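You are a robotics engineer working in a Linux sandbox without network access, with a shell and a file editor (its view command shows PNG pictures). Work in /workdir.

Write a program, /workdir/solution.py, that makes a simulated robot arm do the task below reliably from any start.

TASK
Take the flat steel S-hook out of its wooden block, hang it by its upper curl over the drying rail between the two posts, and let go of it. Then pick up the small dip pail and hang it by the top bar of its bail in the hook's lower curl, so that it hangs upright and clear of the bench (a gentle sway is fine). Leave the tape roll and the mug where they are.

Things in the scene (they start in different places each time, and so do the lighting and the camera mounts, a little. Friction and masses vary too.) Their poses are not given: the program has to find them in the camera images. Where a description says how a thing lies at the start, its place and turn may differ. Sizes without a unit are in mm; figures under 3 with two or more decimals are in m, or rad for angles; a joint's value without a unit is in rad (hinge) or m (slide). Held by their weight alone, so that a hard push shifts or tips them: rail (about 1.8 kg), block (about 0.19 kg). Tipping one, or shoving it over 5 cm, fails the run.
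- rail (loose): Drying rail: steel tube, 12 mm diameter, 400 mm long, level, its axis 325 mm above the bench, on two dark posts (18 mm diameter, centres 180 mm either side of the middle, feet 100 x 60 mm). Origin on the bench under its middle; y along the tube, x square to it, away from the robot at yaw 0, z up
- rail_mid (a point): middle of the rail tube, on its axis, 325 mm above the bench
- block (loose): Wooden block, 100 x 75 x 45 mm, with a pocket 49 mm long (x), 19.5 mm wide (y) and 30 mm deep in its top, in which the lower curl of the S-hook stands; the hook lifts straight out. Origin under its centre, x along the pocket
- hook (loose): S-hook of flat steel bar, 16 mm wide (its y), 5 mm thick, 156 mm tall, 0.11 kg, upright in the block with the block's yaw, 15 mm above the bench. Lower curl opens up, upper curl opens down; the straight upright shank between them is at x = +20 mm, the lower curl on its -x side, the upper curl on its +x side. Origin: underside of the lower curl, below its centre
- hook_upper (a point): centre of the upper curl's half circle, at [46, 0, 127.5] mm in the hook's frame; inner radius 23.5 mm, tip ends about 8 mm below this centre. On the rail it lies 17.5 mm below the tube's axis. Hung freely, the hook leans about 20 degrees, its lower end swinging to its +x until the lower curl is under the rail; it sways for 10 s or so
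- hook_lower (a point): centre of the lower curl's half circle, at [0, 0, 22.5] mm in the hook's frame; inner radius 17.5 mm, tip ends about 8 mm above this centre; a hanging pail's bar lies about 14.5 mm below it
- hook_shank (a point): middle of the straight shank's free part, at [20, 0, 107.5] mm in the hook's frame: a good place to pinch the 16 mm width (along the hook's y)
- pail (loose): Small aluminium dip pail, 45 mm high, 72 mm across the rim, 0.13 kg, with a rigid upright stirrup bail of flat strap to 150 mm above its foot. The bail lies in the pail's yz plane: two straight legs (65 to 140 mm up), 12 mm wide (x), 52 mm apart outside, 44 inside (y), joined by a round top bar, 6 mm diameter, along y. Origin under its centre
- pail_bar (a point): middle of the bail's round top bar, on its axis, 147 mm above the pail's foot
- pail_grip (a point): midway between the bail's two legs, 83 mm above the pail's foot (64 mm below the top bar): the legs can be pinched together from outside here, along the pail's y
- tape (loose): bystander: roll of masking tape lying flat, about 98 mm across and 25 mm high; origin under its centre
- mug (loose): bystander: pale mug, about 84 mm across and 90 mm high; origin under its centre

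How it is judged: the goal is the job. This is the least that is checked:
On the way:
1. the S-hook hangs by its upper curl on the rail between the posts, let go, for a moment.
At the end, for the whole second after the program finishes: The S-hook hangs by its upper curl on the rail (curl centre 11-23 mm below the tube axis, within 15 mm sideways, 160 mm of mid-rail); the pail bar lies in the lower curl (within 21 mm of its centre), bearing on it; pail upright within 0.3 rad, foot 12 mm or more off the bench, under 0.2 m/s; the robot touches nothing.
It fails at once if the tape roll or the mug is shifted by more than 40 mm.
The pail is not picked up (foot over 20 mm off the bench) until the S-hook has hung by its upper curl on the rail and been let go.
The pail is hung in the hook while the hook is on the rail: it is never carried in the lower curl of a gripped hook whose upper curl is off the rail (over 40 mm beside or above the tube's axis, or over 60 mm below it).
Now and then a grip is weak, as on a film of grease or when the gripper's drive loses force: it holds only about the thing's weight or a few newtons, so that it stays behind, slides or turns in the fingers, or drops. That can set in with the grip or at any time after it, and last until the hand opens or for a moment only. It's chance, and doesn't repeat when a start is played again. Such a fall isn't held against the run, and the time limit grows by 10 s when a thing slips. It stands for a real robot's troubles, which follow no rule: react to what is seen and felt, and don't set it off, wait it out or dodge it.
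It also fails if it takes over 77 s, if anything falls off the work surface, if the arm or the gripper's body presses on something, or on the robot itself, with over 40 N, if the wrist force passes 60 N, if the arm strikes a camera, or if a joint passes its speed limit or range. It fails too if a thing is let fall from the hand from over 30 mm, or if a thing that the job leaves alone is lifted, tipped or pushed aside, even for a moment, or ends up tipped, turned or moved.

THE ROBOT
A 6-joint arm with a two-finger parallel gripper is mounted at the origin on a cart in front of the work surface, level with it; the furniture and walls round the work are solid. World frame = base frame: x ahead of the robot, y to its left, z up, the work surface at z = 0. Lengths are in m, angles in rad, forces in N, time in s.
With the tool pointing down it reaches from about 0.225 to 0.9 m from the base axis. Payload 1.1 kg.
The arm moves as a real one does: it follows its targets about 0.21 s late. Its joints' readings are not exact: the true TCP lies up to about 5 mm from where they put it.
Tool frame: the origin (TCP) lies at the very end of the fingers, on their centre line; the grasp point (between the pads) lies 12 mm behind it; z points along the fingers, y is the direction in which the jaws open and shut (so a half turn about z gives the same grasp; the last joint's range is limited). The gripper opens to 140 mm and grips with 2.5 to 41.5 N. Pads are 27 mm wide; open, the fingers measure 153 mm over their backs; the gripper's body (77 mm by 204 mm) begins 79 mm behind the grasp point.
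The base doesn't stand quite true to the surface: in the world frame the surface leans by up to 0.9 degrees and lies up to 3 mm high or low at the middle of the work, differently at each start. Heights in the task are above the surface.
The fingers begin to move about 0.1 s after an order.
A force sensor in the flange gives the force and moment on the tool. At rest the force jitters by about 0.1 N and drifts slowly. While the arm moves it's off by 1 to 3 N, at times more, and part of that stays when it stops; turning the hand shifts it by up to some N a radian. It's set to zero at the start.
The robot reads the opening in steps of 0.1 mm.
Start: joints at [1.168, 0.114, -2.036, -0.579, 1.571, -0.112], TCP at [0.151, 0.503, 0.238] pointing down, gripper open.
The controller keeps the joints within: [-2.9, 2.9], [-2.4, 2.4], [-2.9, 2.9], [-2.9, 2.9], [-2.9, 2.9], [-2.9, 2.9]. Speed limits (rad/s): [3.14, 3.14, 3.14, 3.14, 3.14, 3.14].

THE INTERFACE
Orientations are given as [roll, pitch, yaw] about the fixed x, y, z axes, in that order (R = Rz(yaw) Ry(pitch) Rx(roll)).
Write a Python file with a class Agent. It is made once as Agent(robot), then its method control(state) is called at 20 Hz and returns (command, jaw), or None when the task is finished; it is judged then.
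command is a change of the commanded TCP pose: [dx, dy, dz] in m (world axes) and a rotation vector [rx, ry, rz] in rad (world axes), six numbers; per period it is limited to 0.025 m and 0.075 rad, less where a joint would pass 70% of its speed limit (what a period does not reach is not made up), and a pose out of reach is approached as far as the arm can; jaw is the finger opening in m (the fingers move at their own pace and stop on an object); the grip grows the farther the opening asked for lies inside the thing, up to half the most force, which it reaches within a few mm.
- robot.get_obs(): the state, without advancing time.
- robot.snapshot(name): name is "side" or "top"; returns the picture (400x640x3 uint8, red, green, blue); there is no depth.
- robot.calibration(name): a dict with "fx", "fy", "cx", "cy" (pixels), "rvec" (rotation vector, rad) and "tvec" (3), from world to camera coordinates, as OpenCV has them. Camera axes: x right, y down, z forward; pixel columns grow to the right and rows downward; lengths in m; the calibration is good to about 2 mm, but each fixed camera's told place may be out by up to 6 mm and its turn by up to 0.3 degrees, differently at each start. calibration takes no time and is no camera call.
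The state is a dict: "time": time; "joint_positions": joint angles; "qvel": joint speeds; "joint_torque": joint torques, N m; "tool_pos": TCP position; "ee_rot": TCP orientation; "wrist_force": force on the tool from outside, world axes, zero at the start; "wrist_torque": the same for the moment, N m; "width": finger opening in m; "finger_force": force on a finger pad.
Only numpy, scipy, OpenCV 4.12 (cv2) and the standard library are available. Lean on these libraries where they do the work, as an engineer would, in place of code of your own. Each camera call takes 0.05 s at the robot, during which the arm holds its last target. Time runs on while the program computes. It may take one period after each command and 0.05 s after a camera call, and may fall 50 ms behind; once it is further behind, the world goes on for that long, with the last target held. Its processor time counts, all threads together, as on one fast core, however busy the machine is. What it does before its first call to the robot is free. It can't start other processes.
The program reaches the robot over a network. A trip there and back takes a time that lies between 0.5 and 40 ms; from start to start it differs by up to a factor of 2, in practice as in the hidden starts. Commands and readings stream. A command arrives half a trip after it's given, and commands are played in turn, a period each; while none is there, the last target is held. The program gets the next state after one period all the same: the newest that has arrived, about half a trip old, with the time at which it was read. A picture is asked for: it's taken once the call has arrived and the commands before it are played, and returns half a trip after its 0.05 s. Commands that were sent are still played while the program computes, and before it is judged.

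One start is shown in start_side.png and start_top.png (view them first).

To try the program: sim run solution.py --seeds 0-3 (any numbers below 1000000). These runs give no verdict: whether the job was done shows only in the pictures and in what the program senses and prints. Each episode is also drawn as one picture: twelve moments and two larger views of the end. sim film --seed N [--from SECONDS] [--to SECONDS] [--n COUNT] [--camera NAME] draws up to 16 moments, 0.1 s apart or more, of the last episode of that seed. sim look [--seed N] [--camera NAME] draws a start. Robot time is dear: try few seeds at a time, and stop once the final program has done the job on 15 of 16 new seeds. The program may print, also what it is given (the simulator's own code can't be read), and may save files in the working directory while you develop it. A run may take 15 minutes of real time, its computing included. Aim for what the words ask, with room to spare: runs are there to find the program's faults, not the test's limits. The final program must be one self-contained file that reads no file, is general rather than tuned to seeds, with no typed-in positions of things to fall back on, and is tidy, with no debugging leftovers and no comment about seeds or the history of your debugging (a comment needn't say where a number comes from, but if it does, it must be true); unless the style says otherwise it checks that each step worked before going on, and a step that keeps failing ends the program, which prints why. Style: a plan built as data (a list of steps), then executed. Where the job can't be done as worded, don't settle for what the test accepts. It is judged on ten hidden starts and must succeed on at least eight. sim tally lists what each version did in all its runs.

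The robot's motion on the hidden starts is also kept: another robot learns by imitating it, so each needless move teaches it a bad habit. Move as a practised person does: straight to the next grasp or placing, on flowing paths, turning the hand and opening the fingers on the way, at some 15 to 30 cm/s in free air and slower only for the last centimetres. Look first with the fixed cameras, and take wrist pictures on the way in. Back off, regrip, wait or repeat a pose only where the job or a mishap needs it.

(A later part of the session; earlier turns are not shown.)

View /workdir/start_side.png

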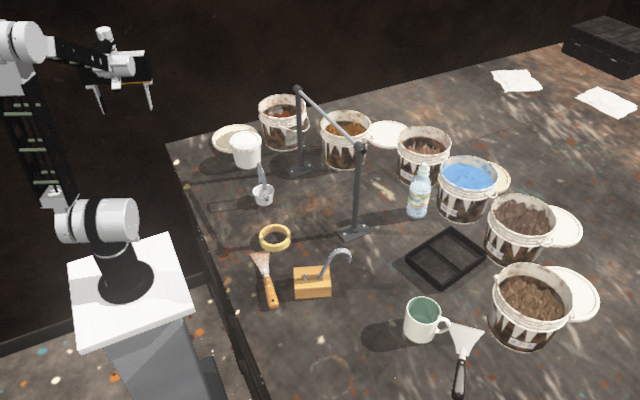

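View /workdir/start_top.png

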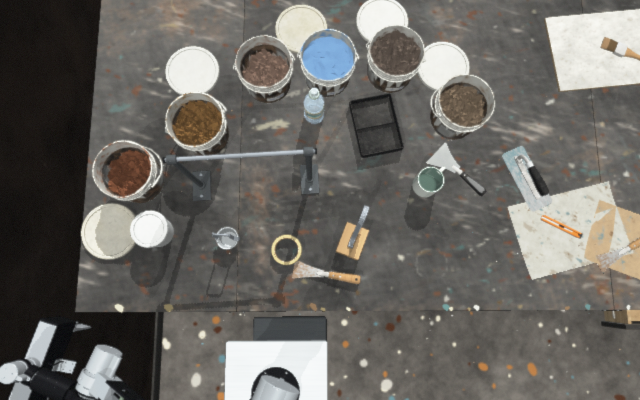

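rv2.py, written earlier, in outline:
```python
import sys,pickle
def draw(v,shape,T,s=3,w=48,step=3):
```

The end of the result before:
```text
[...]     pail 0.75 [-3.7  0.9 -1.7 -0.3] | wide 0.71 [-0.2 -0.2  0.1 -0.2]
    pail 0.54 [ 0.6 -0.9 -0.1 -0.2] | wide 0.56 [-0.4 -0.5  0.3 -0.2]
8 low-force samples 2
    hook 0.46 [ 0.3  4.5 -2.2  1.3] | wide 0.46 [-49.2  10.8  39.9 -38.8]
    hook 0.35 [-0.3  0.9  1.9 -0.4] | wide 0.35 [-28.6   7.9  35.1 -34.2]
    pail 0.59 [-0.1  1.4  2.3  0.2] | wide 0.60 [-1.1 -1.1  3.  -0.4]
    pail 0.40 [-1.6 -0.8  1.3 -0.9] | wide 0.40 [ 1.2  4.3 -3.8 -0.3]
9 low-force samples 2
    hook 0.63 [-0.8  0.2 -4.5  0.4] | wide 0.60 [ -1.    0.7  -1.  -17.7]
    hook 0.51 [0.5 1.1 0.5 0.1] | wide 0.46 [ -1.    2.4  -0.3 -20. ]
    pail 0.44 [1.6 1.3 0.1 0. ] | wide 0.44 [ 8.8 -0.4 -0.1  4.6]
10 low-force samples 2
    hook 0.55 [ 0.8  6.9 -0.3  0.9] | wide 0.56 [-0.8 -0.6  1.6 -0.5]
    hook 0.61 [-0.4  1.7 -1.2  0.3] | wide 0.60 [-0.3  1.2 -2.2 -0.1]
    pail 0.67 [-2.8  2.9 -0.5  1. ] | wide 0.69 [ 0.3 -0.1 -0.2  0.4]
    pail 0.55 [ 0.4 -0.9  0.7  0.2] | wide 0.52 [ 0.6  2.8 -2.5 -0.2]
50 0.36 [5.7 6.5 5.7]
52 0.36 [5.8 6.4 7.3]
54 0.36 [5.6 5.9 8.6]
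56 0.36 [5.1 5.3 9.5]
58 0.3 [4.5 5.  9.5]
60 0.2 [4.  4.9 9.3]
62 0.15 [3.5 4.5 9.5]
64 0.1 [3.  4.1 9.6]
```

```bash
cd /workdir; cat > ev2.py <<'E'
from rv2 import *
import glob
np.set_printoptions(precision=2)
R=[load(f) for f in sorted(glob.glob('data/r0*.pkl'))[2:]]
F=[(p,k['thing'],p['held']<.03) for _,P in R for p in P for tag,k in p['notes'] if tag=='held']
def vis_batch(view,pts): return view.visible(pts.reshape(-1,3)).reshape(pts.shape[:2])
def parts(view,shape,poses):
    u,v,nu,nv,half,length=view.outline(shape,poses);S=[]
    for side in(-1,1):
        g=sample(view.edges,u+side*half*nu,v+side*half*nv);S.append(-side*(g[...,0]*nu+g[...,1]*nv))
    return S[0],S[1],length*np.abs(shape[:,13]),sample(view.diff,u,v),sample(view.sat,u,v)
pos=lambda s,k:np.maximum(s,-k*s)
M={'now':lambda a,b,d,s:(pos(a,.3)+pos(b,.3))/2,
'min':lambda a,b,d,s:np.minimum(pos(a,.3),pos(b,.3)),
'geo':lambda a,b,d,s:np.sqrt(pos(a,.3)*pos(b,.3)),
'geo.7':lambda a,b,d,s:np.sqrt(pos(a,.7)*pos(b,.7)),
'geo0':lambda a,b,d,s:np.sqrt(pos(a,0)*pos(b,0)),
'geo*d':lambda a,b,d,s:np.sqrt(pos(a,.3)*pos(b,.3))*d,
'geo*s':lambda a,b,d,s:np.sqrt(pos(a,.3)*pos(b,.3))*s,
'geo+ds':lambda a,b,d,s:np.sqrt(pos(a,.3)*pos(b,.3))*d*s+.4*d*s,
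'now+ds':lambda a,b,d,s:(pos(a,.3)+pos(b,.3))/2*d*s+.4*d*s,
'ds':lambda a,b,d,s:d*s,
}
out={h:{m:[] for m in M} for h in(0,1)};ims=[]
for _,P in R:
  for p in P[1:]:
    for v,v0 in zip(p['V'],P[0]['V']):
        a=v.image.astype(np.float32);b=v0.image.astype(np.float32)
        v.diff=np.clip((np.abs(a-b).max(2)-6)/16,0,1)
        v.sat=np.clip(1-(a[...,0]-a[...,2]-4)/12,0,1)*np.clip((a[...,2]-50)/30,0,1)
for p,T,h in F:
    sh,g,mt,pts=(HOOK,HOOK_GRIP,.9,[HOOK_UPPER,HOOK_LOWER]) if h else (PAIL,PAIL_GRIP,.3,[PAIL_BAR])
    sl=np.array([(x,0,z,0,t,0) for x in np.arange(-.012,.013,.003) for z in np.arange(-.06,.03,.003) for t in np.arange(-mt,mt+.01,.075)])
    G=nudged(T,sl*(0,0,0,1,1,1),g)@nudged(np.eye(4),sl*(1,1,1,0,0,0),g)
    far=np.max([np.linalg.norm(G[:,:3,:3]@q+G[:,:3,3]-at(T,q),axis=1) for q in pts],0)>.009
    W=(G[:,:3,:3]@sh[:,:3].T).transpose(0,2,1)+G[:,None,:3,3]
    pr=[(parts(v,sh,G),vis_batch(v,W)) for v in p['V']]
    for m,f in M.items():
        s=sum((f(a,b,d,st)*w*vi).sum(1) for (a,b,w,d,st),vi in pr)/len(sh)/2
        out[h][m].append(s[far].max()/s[~far].max())
    if h:
        v=p['V'][1];x,y=v.camera.project(at(T,g)).astype(int)
        c=lambda a:cv2.resize(a[y-40:y+40,x-40:x+40],None,fx=3,fy=3,interpolation=0)
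        gr=lambda a:cv2.cvtColor(np.clip(a*255,0,255).astype(np.uint8),cv2.COLOR_GRAY2BGR)
        ims.append(np.vstack([c(v.image[...,::-1]),c(gr(np.linalg.norm(v.edges,axis=2)/1.5)),c(gr(v.diff)),c(gr(v.sat))]))
for h in(1,0):
  for m in M: o=np.array(out[h][m]);print(h,m,'%.2f %.2f'%(o.mean(),o.max()),o)
cv2.imwrite('z.png',np.hstack(ims[1::2][:8]))
E
OMP_NUM_THREADS=1 python3 ev2.py
```

View /workdir/z.png

```text
1 now 0.86 1.08 [0.82 0.87 1.08 1.08 0.85 0.82 0.79 0.75 0.95 0.78 0.76 0.7  0.96 0.93 0.98 0.77 0.81 0.74]
1 min 0.85 1.23 [0.78 0.85 1.23 1.16 0.86 0.78 0.73 0.73 0.89 0.77 0.72 0.69 0.93 0.89 0.98 0.77 0.84 0.72]
1 geo 0.85 1.12 [0.8  0.84 1.12 1.11 0.85 0.8  0.76 0.74 0.91 0.77 0.74 0.68 0.94 0.88 0.97 0.77 0.82 0.72]
1 geo.7 0.87 1.13 [0.8  0.85 1.13 1.13 0.89 0.83 0.78 0.79 0.88 0.82 0.79 0.73 0.91 0.88 0.98 0.79 0.85 0.76]
1 geo0 0.84 1.16 [0.81 0.87 1.12 1.11 0.79 0.74 0.71 0.71 0.93 0.72 0.69 0.65 1.16 0.9  0.99 0.76 0.79 0.67]
1 geo*d 0.83 1.11 [0.81 0.85 1.11 1.1  0.83 0.77 0.73 0.72 0.87 0.74 0.7  0.67 0.96 0.86 0.98 0.77 0.79 0.69]
1 geo*s 0.84 1.14 [0.81 0.83 1.14 1.12 0.82 0.76 0.73 0.7  0.9  0.81 0.72 0.66 0.92 0.87 1.04 0.8  0.79 0.69]
1 geo+ds 0.85 1.09 [0.87 0.92 1.09 1.09 0.82 0.79 0.76 0.74 0.87 0.83 0.73 0.69 0.92 0.86 1.01 0.83 0.78 0.72]
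1 now+ds 0.85 1.08 [0.88 0.91 1.06 1.08 0.81 0.79 0.77 0.74 0.86 0.85 0.73 0.71 0.92 0.87 1.01 0.84 0.77 0.73]
1 ds 0.90 1.05 [0.97 1.04 1.01 1.05 0.87 0.84 0.82 0.87 0.86 0.91 0.89 0.85 0.88 0.85 0.92 0.9  0.82 0.86]
0 now 0.85 0.99 [0.89 0.92 0.98 0.99 0.8  0.78 0.8  0.94 0.73 0.89 0.81 0.77 0.85 0.84 0.88 0.83 0.8 ]
0 min 0.84 0.94 [0.88 0.87 0.93 0.94 0.81 0.79 0.73 0.92 0.83 0.9  0.86 0.74 0.83 0.88 0.83 0.78 0.78]
0 geo 0.84 1.02 [0.92 0.9  1.02 0.91 0.78 0.76 0.76 0.94 0.77 0.88 0.84 0.75 0.79 0.83 0.9  0.8  0.78]
0 geo.7 0.89 1.10 [0.93 0.99 1.1  0.96 0.84 0.81 0.81 0.98 0.9  0.97 0.88 0.78 0.83 0.89 0.87 0.83 0.83]
0 geo0 0.77 0.97 [0.73 0.78 0.93 0.91 0.74 0.68 0.68 0.94 0.64 0.69 0.73 0.71 0.75 0.82 0.97 0.74 0.71]
0 geo*d 0.82 0.97 [0.84 0.83 0.95 0.87 0.77 0.73 0.75 0.97 0.74 0.87 0.82 0.73 0.78 0.82 0.94 0.79 0.74]
0 geo*s 0.84 1.00 [0.78 0.87 0.97 1.   0.78 0.76 0.74 0.95 0.77 0.95 0.82 0.75 0.78 0.82 0.9  0.81 0.81]
0 geo+ds 0.91 1.04 [0.84 0.97 1.04 1.01 0.84 0.84 0.84 1.   0.84 0.97 0.88 0.84 0.88 0.91 0.98 0.89 0.92]
0 now+ds 0.91 1.08 [0.85 0.98 1.08 1.06 0.84 0.85 0.85 1.   0.79 0.96 0.86 0.85 0.91 0.9  0.94 0.9  0.92]
0 ds 1.04 1.12 [0.98 1.1  1.06 1.02 1.04 1.03 1.02 1.12 1.02 1.04 1.08 1.01 1.03 1.06 0.99 0.99 1.02]
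```

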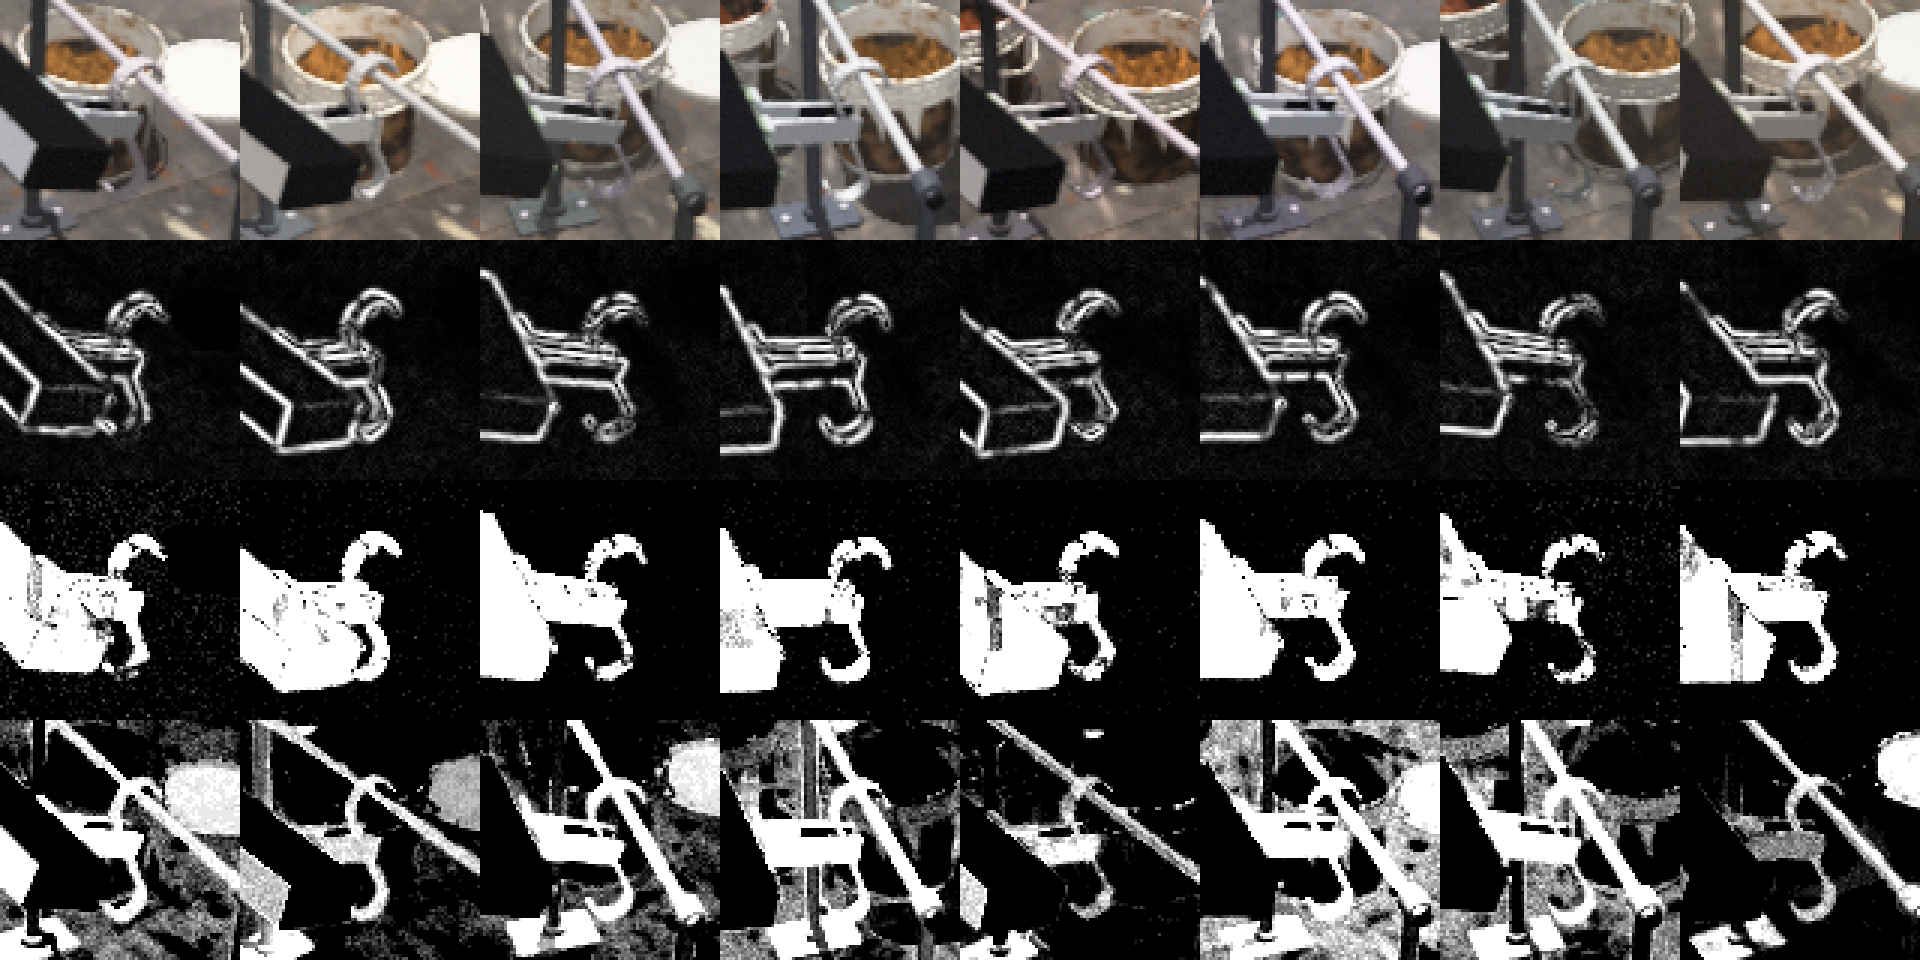

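```bash
cd /workdir; cat > ev2.py <<'E'
from rv2 import *
import glob,itertools
np.set_printoptions(precision=2)
R=[load(f) for f in sorted(glob.glob('data/r0*.pkl'))[2:]]
F=[(p,k['thing'],p['held']<.03) for _,P in R for p in P for tag,k in p['notes'] if tag=='held']
def vis_batch(view,pts): return view.visible(pts.reshape(-1,3)).reshape(pts.shape[:2])
def parts(view,shape,poses):
    u,v,nu,nv,half,length=view.outline(shape,poses);S=[]
    for f in(view.edges,view.de):
      for side in(-1,1):
        g=sample(f,u+side*half*nu,v+side*half*nv);S.append(-side*(g[...,0]*nu+g[...,1]*nv))
    return (*S,sample(view.diff,u,v),sample(view.free,u,v)),length*np.abs(shape[:,13])
pos=lambda s,k:np.maximum(s,-k*s)
now=lambda a,b:(pos(a,.3)+pos(b,.3))/2
geo=lambda a,b:np.sqrt(pos(a,0)*pos(b,0))
M={'now':lambda a,b,e,f,d,fr:now(a,b),
'mask':lambda a,b,e,f,d,fr:(e+f)/2,
'maskgeo':lambda a,b,e,f,d,fr:geo(e,f),
'maskgeo free':lambda a,b,e,f,d,fr:geo(e,f)*fr,
'region':lambda a,b,e,f,d,fr:(2*d-1)*fr,
'now+pen':lambda a,b,e,f,d,fr:now(a,b)+d-1,
'geo+pen':lambda a,b,e,f,d,fr:geo(a,b)+d-1,
'now+region':lambda a,b,e,f,d,fr:now(a,b)+(2*d-1)*fr*.5,
'geo+region':lambda a,b,e,f,d,fr:geo(a,b)+(2*d-1)*fr*.5,
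'geo+maskgeo+pen':lambda a,b,e,f,d,fr:geo(a,b)+geo(e,f)+d-1,
'geo+mask+pen':lambda a,b,e,f,d,fr:geo(a,b)+(e+f)/2+d-1,
'geo+maskgeo+region':lambda a,b,e,f,d,fr:geo(a,b)+geo(e,f)+(2*d-1)*fr*.5,
'(geo+maskgeo+pen)fr':lambda a,b,e,f,d,fr:(geo(a,b)+geo(e,f)+d-1)*fr,
}
out={h:{m:[] for m in M} for h in(0,1)};ims=[]
C=np.array(list(itertools.product((-1,1),repeat=3)))
for _,P in R:
  for p in P[1:]:
    for v,v0 in zip(p['V'],P[0]['V']):
        a=v.image.astype(np.float32);b=v0.image.astype(np.float32)
        v.diff=np.clip((np.abs(a-b).max(2)-6)/16,0,1)
        gx,gy=gradient(v.diff,.6);v.de=cv2.merge([gx,gy])*2.5
        v.free=np.ones_like(v.diff)
        for fr,h in v.boxes: cv2.fillConvexPoly(v.free,cv2.convexHull(np.round(v.camera.project(at(fr,C*(h+.002)))).astype(np.int32)),0)
for p,T,h in F:
    sh,g,mt,pts=(HOOK,HOOK_GRIP,.9,[HOOK_UPPER,HOOK_LOWER]) if h else (PAIL,PAIL_GRIP,.3,[PAIL_BAR])
    sl=np.array([(x,0,z,0,t,0) for x in np.arange(-.012,.013,.003) for z in np.arange(-.06,.03,.003) for t in np.arange(-mt,mt+.01,.075)])
    G=nudged(T,sl*(0,0,0,1,1,1),g)@nudged(np.eye(4),sl*(1,1,1,0,0,0),g)
    far=np.max([np.linalg.norm(G[:,:3,:3]@q+G[:,:3,3]-at(T,q),axis=1) for q in pts],0)>.014
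    W=(G[:,:3,:3]@sh[:,:3].T).transpose(0,2,1)+G[:,None,:3,3]
    pr=[(parts(v,sh,G),vis_batch(v,W)) for v in p['V']]
    for m,f in M.items():
        s=sum((f(*a)*w*vi).sum(1)*ww for ((a,w),vi),ww in zip(pr,(.5 if h else 1,1)))/len(sh)/2
        out[h][m].append(s[far].max()/s[~far].max())
    v=p['V'][0 if h else 1];x,y=v.camera.project(at(T,g)).astype(int)
    c=lambda a:cv2.resize(a[y-40:y+40,x-40:x+40],None,fx=3,fy=3,interpolation=0)
    gr=lambda a:cv2.cvtColor(np.clip(a*255,0,255).astype(np.uint8),cv2.COLOR_GRAY2BGR)
    ims.append(np.vstack([c(v.image[...,::-1]),c(gr(v.diff*(.4+.6*v.free)))]))
for h in(1,0):
  for m in M: o=np.array(out[h][m]);print(h,'%20s'%m,'%.2f %.2f'%(o.mean(),o.max()),o)
cv2.imwrite('z.png',np.vstack([np.hstack(ims[:8]),np.hstack(ims[16:24])]))
E
OMP_NUM_THREADS=1 python3 ev2.py
```

View /workdir/z.png

```text
1                  now 0.75 0.90 [0.71 0.77 0.9  0.89 0.75 0.72 0.64 0.68 0.83 0.71 0.65 0.65 0.89 0.87 0.81 0.66 0.69 0.67]
1                 mask 0.66 0.91 [0.66 0.7  0.72 0.91 0.63 0.65 0.66 0.7  0.51 0.61 0.59 0.62 0.65 0.57 0.57 0.69 0.66 0.72]
1              maskgeo 0.66 0.77 [0.64 0.63 0.64 0.77 0.68 0.69 0.67 0.7  0.55 0.7  0.63 0.65 0.66 0.56 0.58 0.71 0.62 0.74]
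1         maskgeo free 0.67 0.77 [0.57 0.69 0.7  0.77 0.66 0.7  0.68 0.72 0.55 0.7  0.61 0.66 0.67 0.6  0.59 0.74 0.62 0.75]
1               region 0.59 0.86 [0.6  0.71 0.68 0.86 0.44 0.44 0.49 0.49 0.63 0.74 0.56 0.63 0.37 0.32 0.74 0.76 0.46 0.67]
1              now+pen 0.39 0.61 [ 0.59  0.58  0.61  0.58  0.28  0.23  0.35  0.32  0.43  0.58  0.39  0.39  0.39 -0.36  0.51  0.46  0.35  0.39]
1              geo+pen 0.24 0.57 [ 0.49  0.54  0.56  0.52  0.04 -0.08  0.26  0.22  0.41  0.57  0.27  0.23  0.28 -1.25  0.41  0.28  0.25  0.27]
1           now+region 0.66 0.82 [0.64 0.68 0.82 0.77 0.61 0.61 0.58 0.6  0.66 0.72 0.61 0.63 0.73 0.59 0.69 0.7  0.61 0.62]
1           geo+region 0.61 0.82 [0.61 0.65 0.82 0.75 0.54 0.55 0.53 0.59 0.62 0.63 0.55 0.55 0.79 0.49 0.65 0.61 0.59 0.57]
1      geo+maskgeo+pen 0.46 0.59 [0.52 0.52 0.59 0.53 0.39 0.41 0.42 0.49 0.42 0.5  0.43 0.4  0.55 0.21 0.45 0.47 0.44 0.46]
1         geo+mask+pen 0.45 0.60 [0.5  0.52 0.6  0.55 0.38 0.39 0.42 0.49 0.43 0.5  0.41 0.39 0.55 0.2  0.46 0.47 0.46 0.46]
1   geo+maskgeo+region 0.62 0.75 [0.57 0.66 0.75 0.73 0.57 0.64 0.57 0.66 0.56 0.59 0.56 0.57 0.72 0.54 0.6  0.64 0.61 0.62]
1  (geo+maskgeo+pen)fr 0.47 0.65 [0.58 0.61 0.65 0.58 0.35 0.42 0.41 0.53 0.5  0.5  0.4  0.41 0.49 0.16 0.47 0.54 0.43 0.47]
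0                  now 0.79 0.99 [0.77 0.92 0.84 0.99 0.69 0.78 0.69 0.94 0.72 0.87 0.67 0.76 0.7  0.77 0.88 0.67 0.75]
0                 mask 0.83 1.42 [0.6  0.79 0.87 0.69 0.7  0.91 0.58 1.42 0.81 0.94 0.65 0.96 0.78 0.9  0.9  0.61 0.91]
0              maskgeo 1.24 2.30 [0.88 0.99 2.3  0.98 0.83 1.54 0.81 1.77 1.01 1.02 0.84 1.86 0.87 1.18 1.85 0.64 1.62]
0         maskgeo free 1.44 3.43 [1.08 1.1  3.43 1.33 0.75 2.36 0.85 1.72 1.12 1.14 1.05 1.92 0.73 1.13 2.05 0.74 1.94]
0               region 0.95 1.29 [0.87 1.16 0.98 1.29 0.99 0.88 0.81 0.92 0.92 1.12 0.95 0.93 0.89 0.96 0.92 0.8  0.8 ]
0              now+pen 0.63 1.20 [0.57 0.8  0.74 0.67 0.54 0.43 0.54 1.2  0.61 0.7  0.59 0.42 0.6  0.64 0.62 0.5  0.48]
0              geo+pen 0.55 1.63 [0.42 1.1  0.69 0.57 0.46 0.32 0.43 1.63 0.5  0.31 0.4  0.28 0.41 0.6  0.62 0.3  0.31]
0           now+region 0.82 1.00 [0.82 0.96 0.9  0.94 0.74 0.77 0.72 1.   0.8  0.94 0.72 0.7  0.77 0.81 0.91 0.7  0.71]
0           geo+region 0.77 1.01 [0.8  0.85 0.94 0.95 0.71 0.73 0.64 1.01 0.76 0.83 0.64 0.65 0.7  0.81 0.79 0.61 0.65]
0      geo+maskgeo+pen 0.57 1.20 [0.43 0.69 0.71 0.65 0.56 0.3  0.46 1.2  0.64 0.43 0.47 0.46 0.54 0.53 0.64 0.38 0.55]
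0         geo+mask+pen 0.57 1.18 [0.45 0.69 0.72 0.63 0.56 0.32 0.48 1.18 0.62 0.53 0.46 0.43 0.55 0.5  0.6  0.41 0.48]
0   geo+maskgeo+region 0.77 0.95 [0.78 0.8  0.93 0.93 0.72 0.7  0.65 0.95 0.81 0.82 0.65 0.69 0.73 0.86 0.76 0.6  0.79]
0  (geo+maskgeo+pen)fr 0.60 1.02 [0.53 0.87 0.63 0.73 0.49 0.42 0.42 1.02 0.71 0.64 0.4  0.49 0.45 0.61 0.74 0.38 0.7 ]
```

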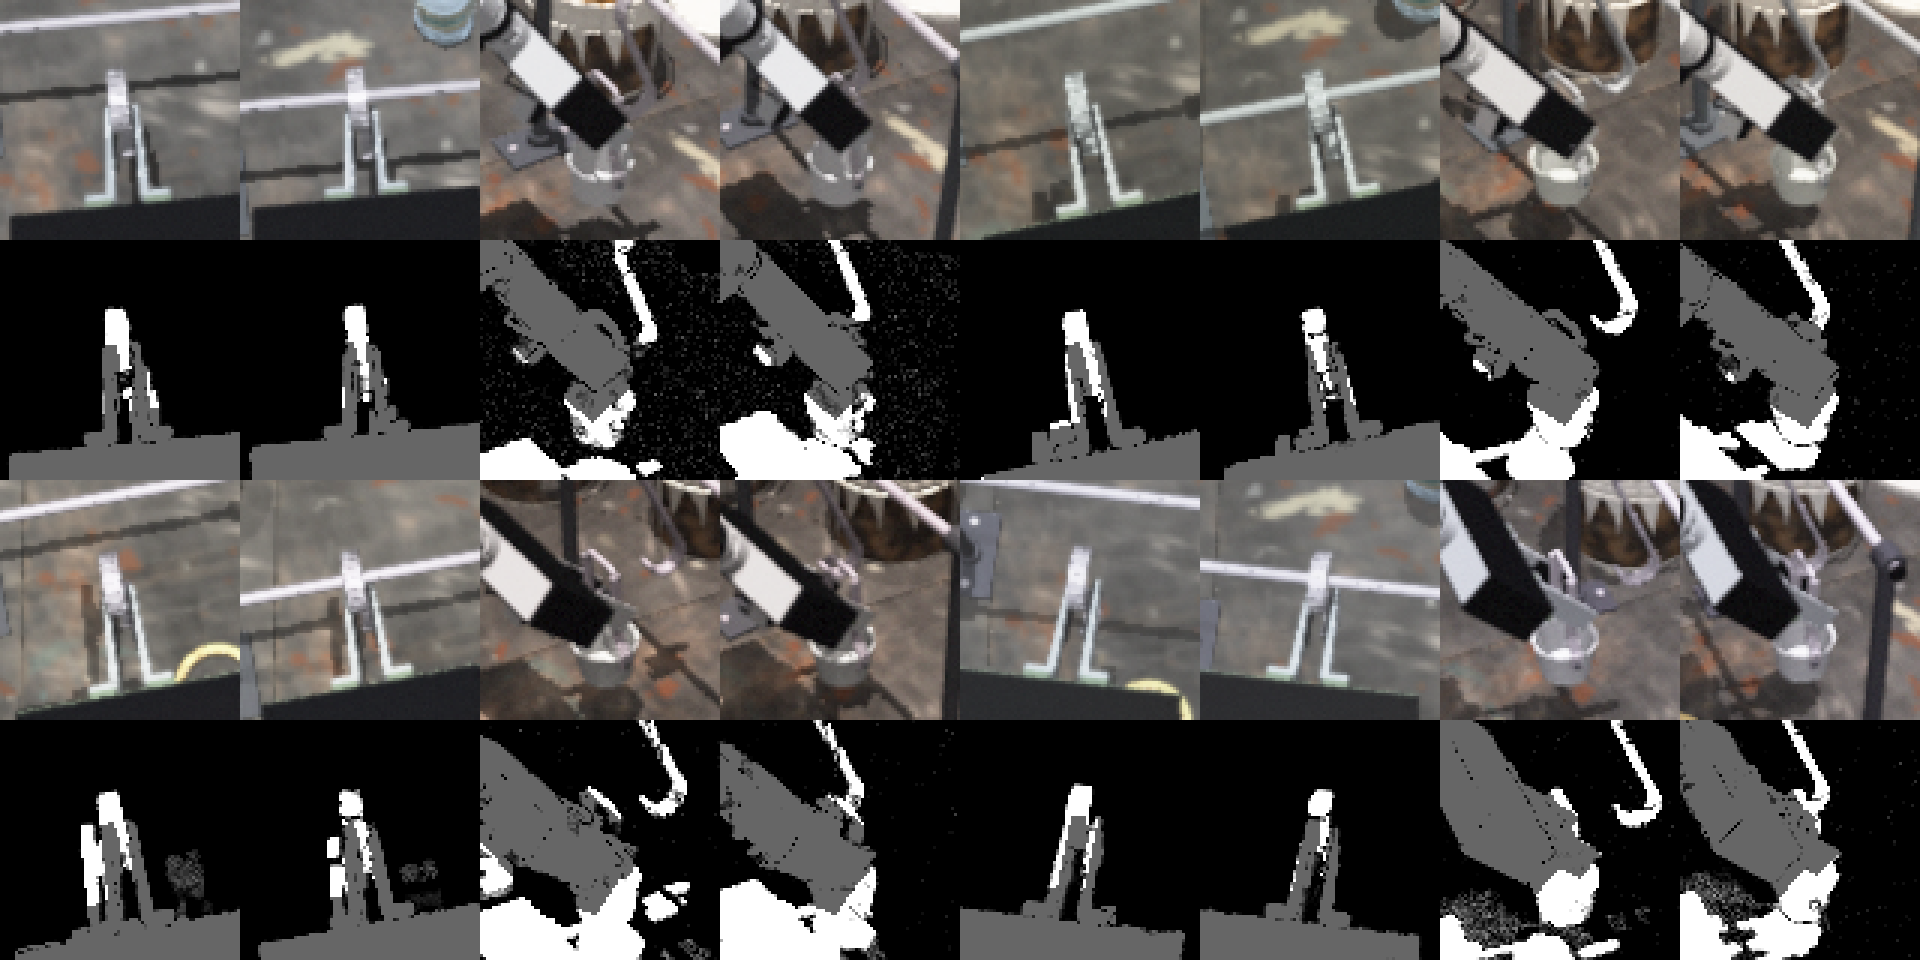

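```bash
cd /workdir; python3 - <<'E'
s=open('ev2.py').read()
a=s.index("M={");b=s.index("out={")
s=s[:a]+"M={'geo+mask+pen':lambda a,b,e,f,d,fr:geo(a,b)+(e+f)/2+d-1,'now+mask+pen':lambda a,b,e,f,d,fr:now(a,b)+(e+f)/2+d-1,'0+mask+pen':lambda a,b,e,f,d,fr:(pos(a,0)+pos(b,0))/2+(e+f)/2+d-1,'geo+.5mask+pen':lambda a,b,e,f,d,fr:geo(a,b)+(e+f)/4+d-1}\n"+s[b:]
s=s.replace("        gx,gy=","        if 'F' in sys.argv[1]: v.edges=edge_field(v.grey,.6)\n        gx,gy=").replace("vis_batch(v,W)) for","(1 if 'V' in sys.argv[1] else vis_batch(v,W))) for")
open('ev3.py','w').write(s)
E
for m in - V F VF; do (echo $m; OMP_NUM_THREADS=1 python3 ev3.py $m) > o$m.txt & done; wait; cat o-.txt oV.txt oF.txt oVF.txt
```

```text
-
1         geo+mask+pen 0.45 0.60 [0.5  0.52 0.6  0.55 0.38 0.39 0.42 0.49 0.43 0.5  0.41 0.39 0.55 0.2  0.46 0.47 0.46 0.46]
1         now+mask+pen 0.49 0.61 [0.55 0.54 0.61 0.58 0.45 0.43 0.44 0.5  0.44 0.51 0.46 0.46 0.51 0.26 0.51 0.51 0.47 0.5 ]
1           0+mask+pen 0.47 0.60 [0.54 0.52 0.6  0.57 0.44 0.42 0.43 0.49 0.45 0.51 0.43 0.43 0.53 0.25 0.48 0.49 0.46 0.48]
1       geo+.5mask+pen 0.39 0.58 [ 0.5   0.52  0.58  0.52  0.28  0.24  0.35  0.4   0.43  0.52  0.36  0.33  0.5  -0.05  0.44  0.39  0.38  0.38]
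0         geo+mask+pen 0.57 1.18 [0.45 0.69 0.72 0.63 0.56 0.32 0.48 1.18 0.62 0.53 0.46 0.43 0.55 0.5  0.6  0.41 0.48]
0         now+mask+pen 0.65 1.04 [0.56 0.79 0.78 0.68 0.59 0.43 0.56 1.04 0.68 0.73 0.59 0.55 0.65 0.58 0.66 0.53 0.58]
0           0+mask+pen 0.62 1.13 [0.51 0.79 0.73 0.66 0.53 0.43 0.55 1.13 0.61 0.66 0.57 0.52 0.62 0.57 0.62 0.51 0.55]
0       geo+.5mask+pen 0.54 1.34 [0.43 0.72 0.71 0.6  0.52 0.31 0.46 1.34 0.58 0.39 0.44 0.31 0.5  0.53 0.61 0.37 0.37]
V
1         geo+mask+pen 0.44 0.57 [0.36 0.41 0.52 0.57 0.39 0.39 0.43 0.5  0.36 0.39 0.42 0.42 0.55 0.24 0.45 0.48 0.48 0.5 ]
1         now+mask+pen 0.49 0.64 [0.4  0.47 0.58 0.64 0.46 0.46 0.46 0.54 0.45 0.48 0.47 0.47 0.51 0.32 0.51 0.53 0.51 0.55]
1           0+mask+pen 0.47 0.63 [0.38 0.45 0.56 0.63 0.45 0.44 0.45 0.53 0.4  0.46 0.44 0.44 0.53 0.31 0.48 0.51 0.49 0.52]
1       geo+.5mask+pen 0.36 0.55 [0.28 0.34 0.51 0.55 0.29 0.25 0.35 0.42 0.29 0.34 0.36 0.33 0.49 0.02 0.43 0.41 0.4  0.42]
0         geo+mask+pen 0.55 1.31 [0.45 0.62 0.67 0.46 0.52 0.39 0.43 1.31 0.58 0.58 0.46 0.42 0.54 0.68 0.44 0.36 0.45]
0         now+mask+pen 0.70 1.11 [0.63 0.94 0.79 0.7  0.6  0.68 0.55 1.11 0.68 0.76 0.6  0.6  0.65 0.82 0.6  0.55 0.6 ]
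0           0+mask+pen 0.66 1.15 [0.56 1.   0.76 0.66 0.54 0.63 0.51 1.15 0.61 0.7  0.57 0.53 0.62 0.78 0.56 0.49 0.55]
0       geo+.5mask+pen 0.52 1.41 [0.39 0.65 0.61 0.44 0.47 0.31 0.4  1.41 0.53 0.58 0.43 0.36 0.49 0.7  0.43 0.33 0.38]
F
1         geo+mask+pen 0.47 0.61 [0.49 0.51 0.6  0.55 0.37 0.44 0.46 0.49 0.46 0.5  0.43 0.43 0.61 0.26 0.47 0.49 0.48 0.46]
1         now+mask+pen 0.52 0.62 [0.54 0.54 0.62 0.6  0.47 0.49 0.49 0.52 0.47 0.54 0.49 0.49 0.54 0.38 0.53 0.54 0.52 0.53]
1           0+mask+pen 0.50 0.60 [0.53 0.51 0.6  0.58 0.45 0.48 0.48 0.5  0.46 0.51 0.46 0.47 0.56 0.37 0.5  0.51 0.5  0.5 ]
1       geo+.5mask+pen 0.43 0.58 [0.49 0.52 0.58 0.56 0.29 0.33 0.41 0.41 0.46 0.52 0.39 0.38 0.58 0.1  0.45 0.41 0.41 0.39]
0         geo+mask+pen 0.58 1.22 [0.52 0.7  0.73 0.63 0.57 0.32 0.5  1.22 0.63 0.53 0.47 0.43 0.56 0.5  0.6  0.43 0.48]
0         now+mask+pen 0.66 1.05 [0.62 0.79 0.78 0.69 0.61 0.47 0.57 1.05 0.68 0.74 0.59 0.57 0.67 0.59 0.69 0.56 0.62]
0           0+mask+pen 0.63 1.15 [0.58 0.77 0.72 0.66 0.55 0.43 0.56 1.15 0.61 0.67 0.56 0.53 0.64 0.58 0.63 0.54 0.56]
0       geo+.5mask+pen 0.56 1.38 [0.52 0.79 0.72 0.61 0.54 0.32 0.48 1.38 0.58 0.4  0.44 0.35 0.51 0.53 0.61 0.39 0.39]
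VF
1         geo+mask+pen 0.46 0.60 [0.38 0.43 0.54 0.58 0.42 0.44 0.46 0.51 0.36 0.41 0.44 0.45 0.6  0.3  0.46 0.49 0.5  0.5 ]
1         now+mask+pen 0.52 0.65 [0.45 0.51 0.6  0.65 0.5  0.51 0.52 0.55 0.48 0.52 0.49 0.5  0.53 0.41 0.53 0.56 0.55 0.57]
1           0+mask+pen 0.50 0.64 [0.43 0.5  0.58 0.64 0.46 0.5  0.5  0.54 0.43 0.49 0.46 0.47 0.55 0.39 0.5  0.53 0.53 0.54]
1       geo+.5mask+pen 0.40 0.58 [0.32 0.37 0.54 0.57 0.36 0.33 0.41 0.43 0.31 0.37 0.39 0.38 0.58 0.15 0.44 0.41 0.43 0.43]
0         geo+mask+pen 0.56 1.34 [0.44 0.63 0.68 0.45 0.54 0.42 0.43 1.34 0.58 0.54 0.46 0.43 0.55 0.68 0.45 0.38 0.45]
0         now+mask+pen 0.70 1.13 [0.61 0.89 0.79 0.69 0.61 0.69 0.55 1.13 0.68 0.76 0.59 0.62 0.67 0.82 0.63 0.55 0.64]
0           0+mask+pen 0.66 1.13 [0.55 0.94 0.75 0.65 0.55 0.64 0.51 1.13 0.61 0.7  0.56 0.55 0.63 0.77 0.58 0.51 0.57]
0       geo+.5mask+pen 0.53 1.45 [0.39 0.62 0.62 0.44 0.5  0.35 0.4  1.45 0.53 0.53 0.43 0.4  0.5  0.7  0.43 0.35 0.4 ]
```

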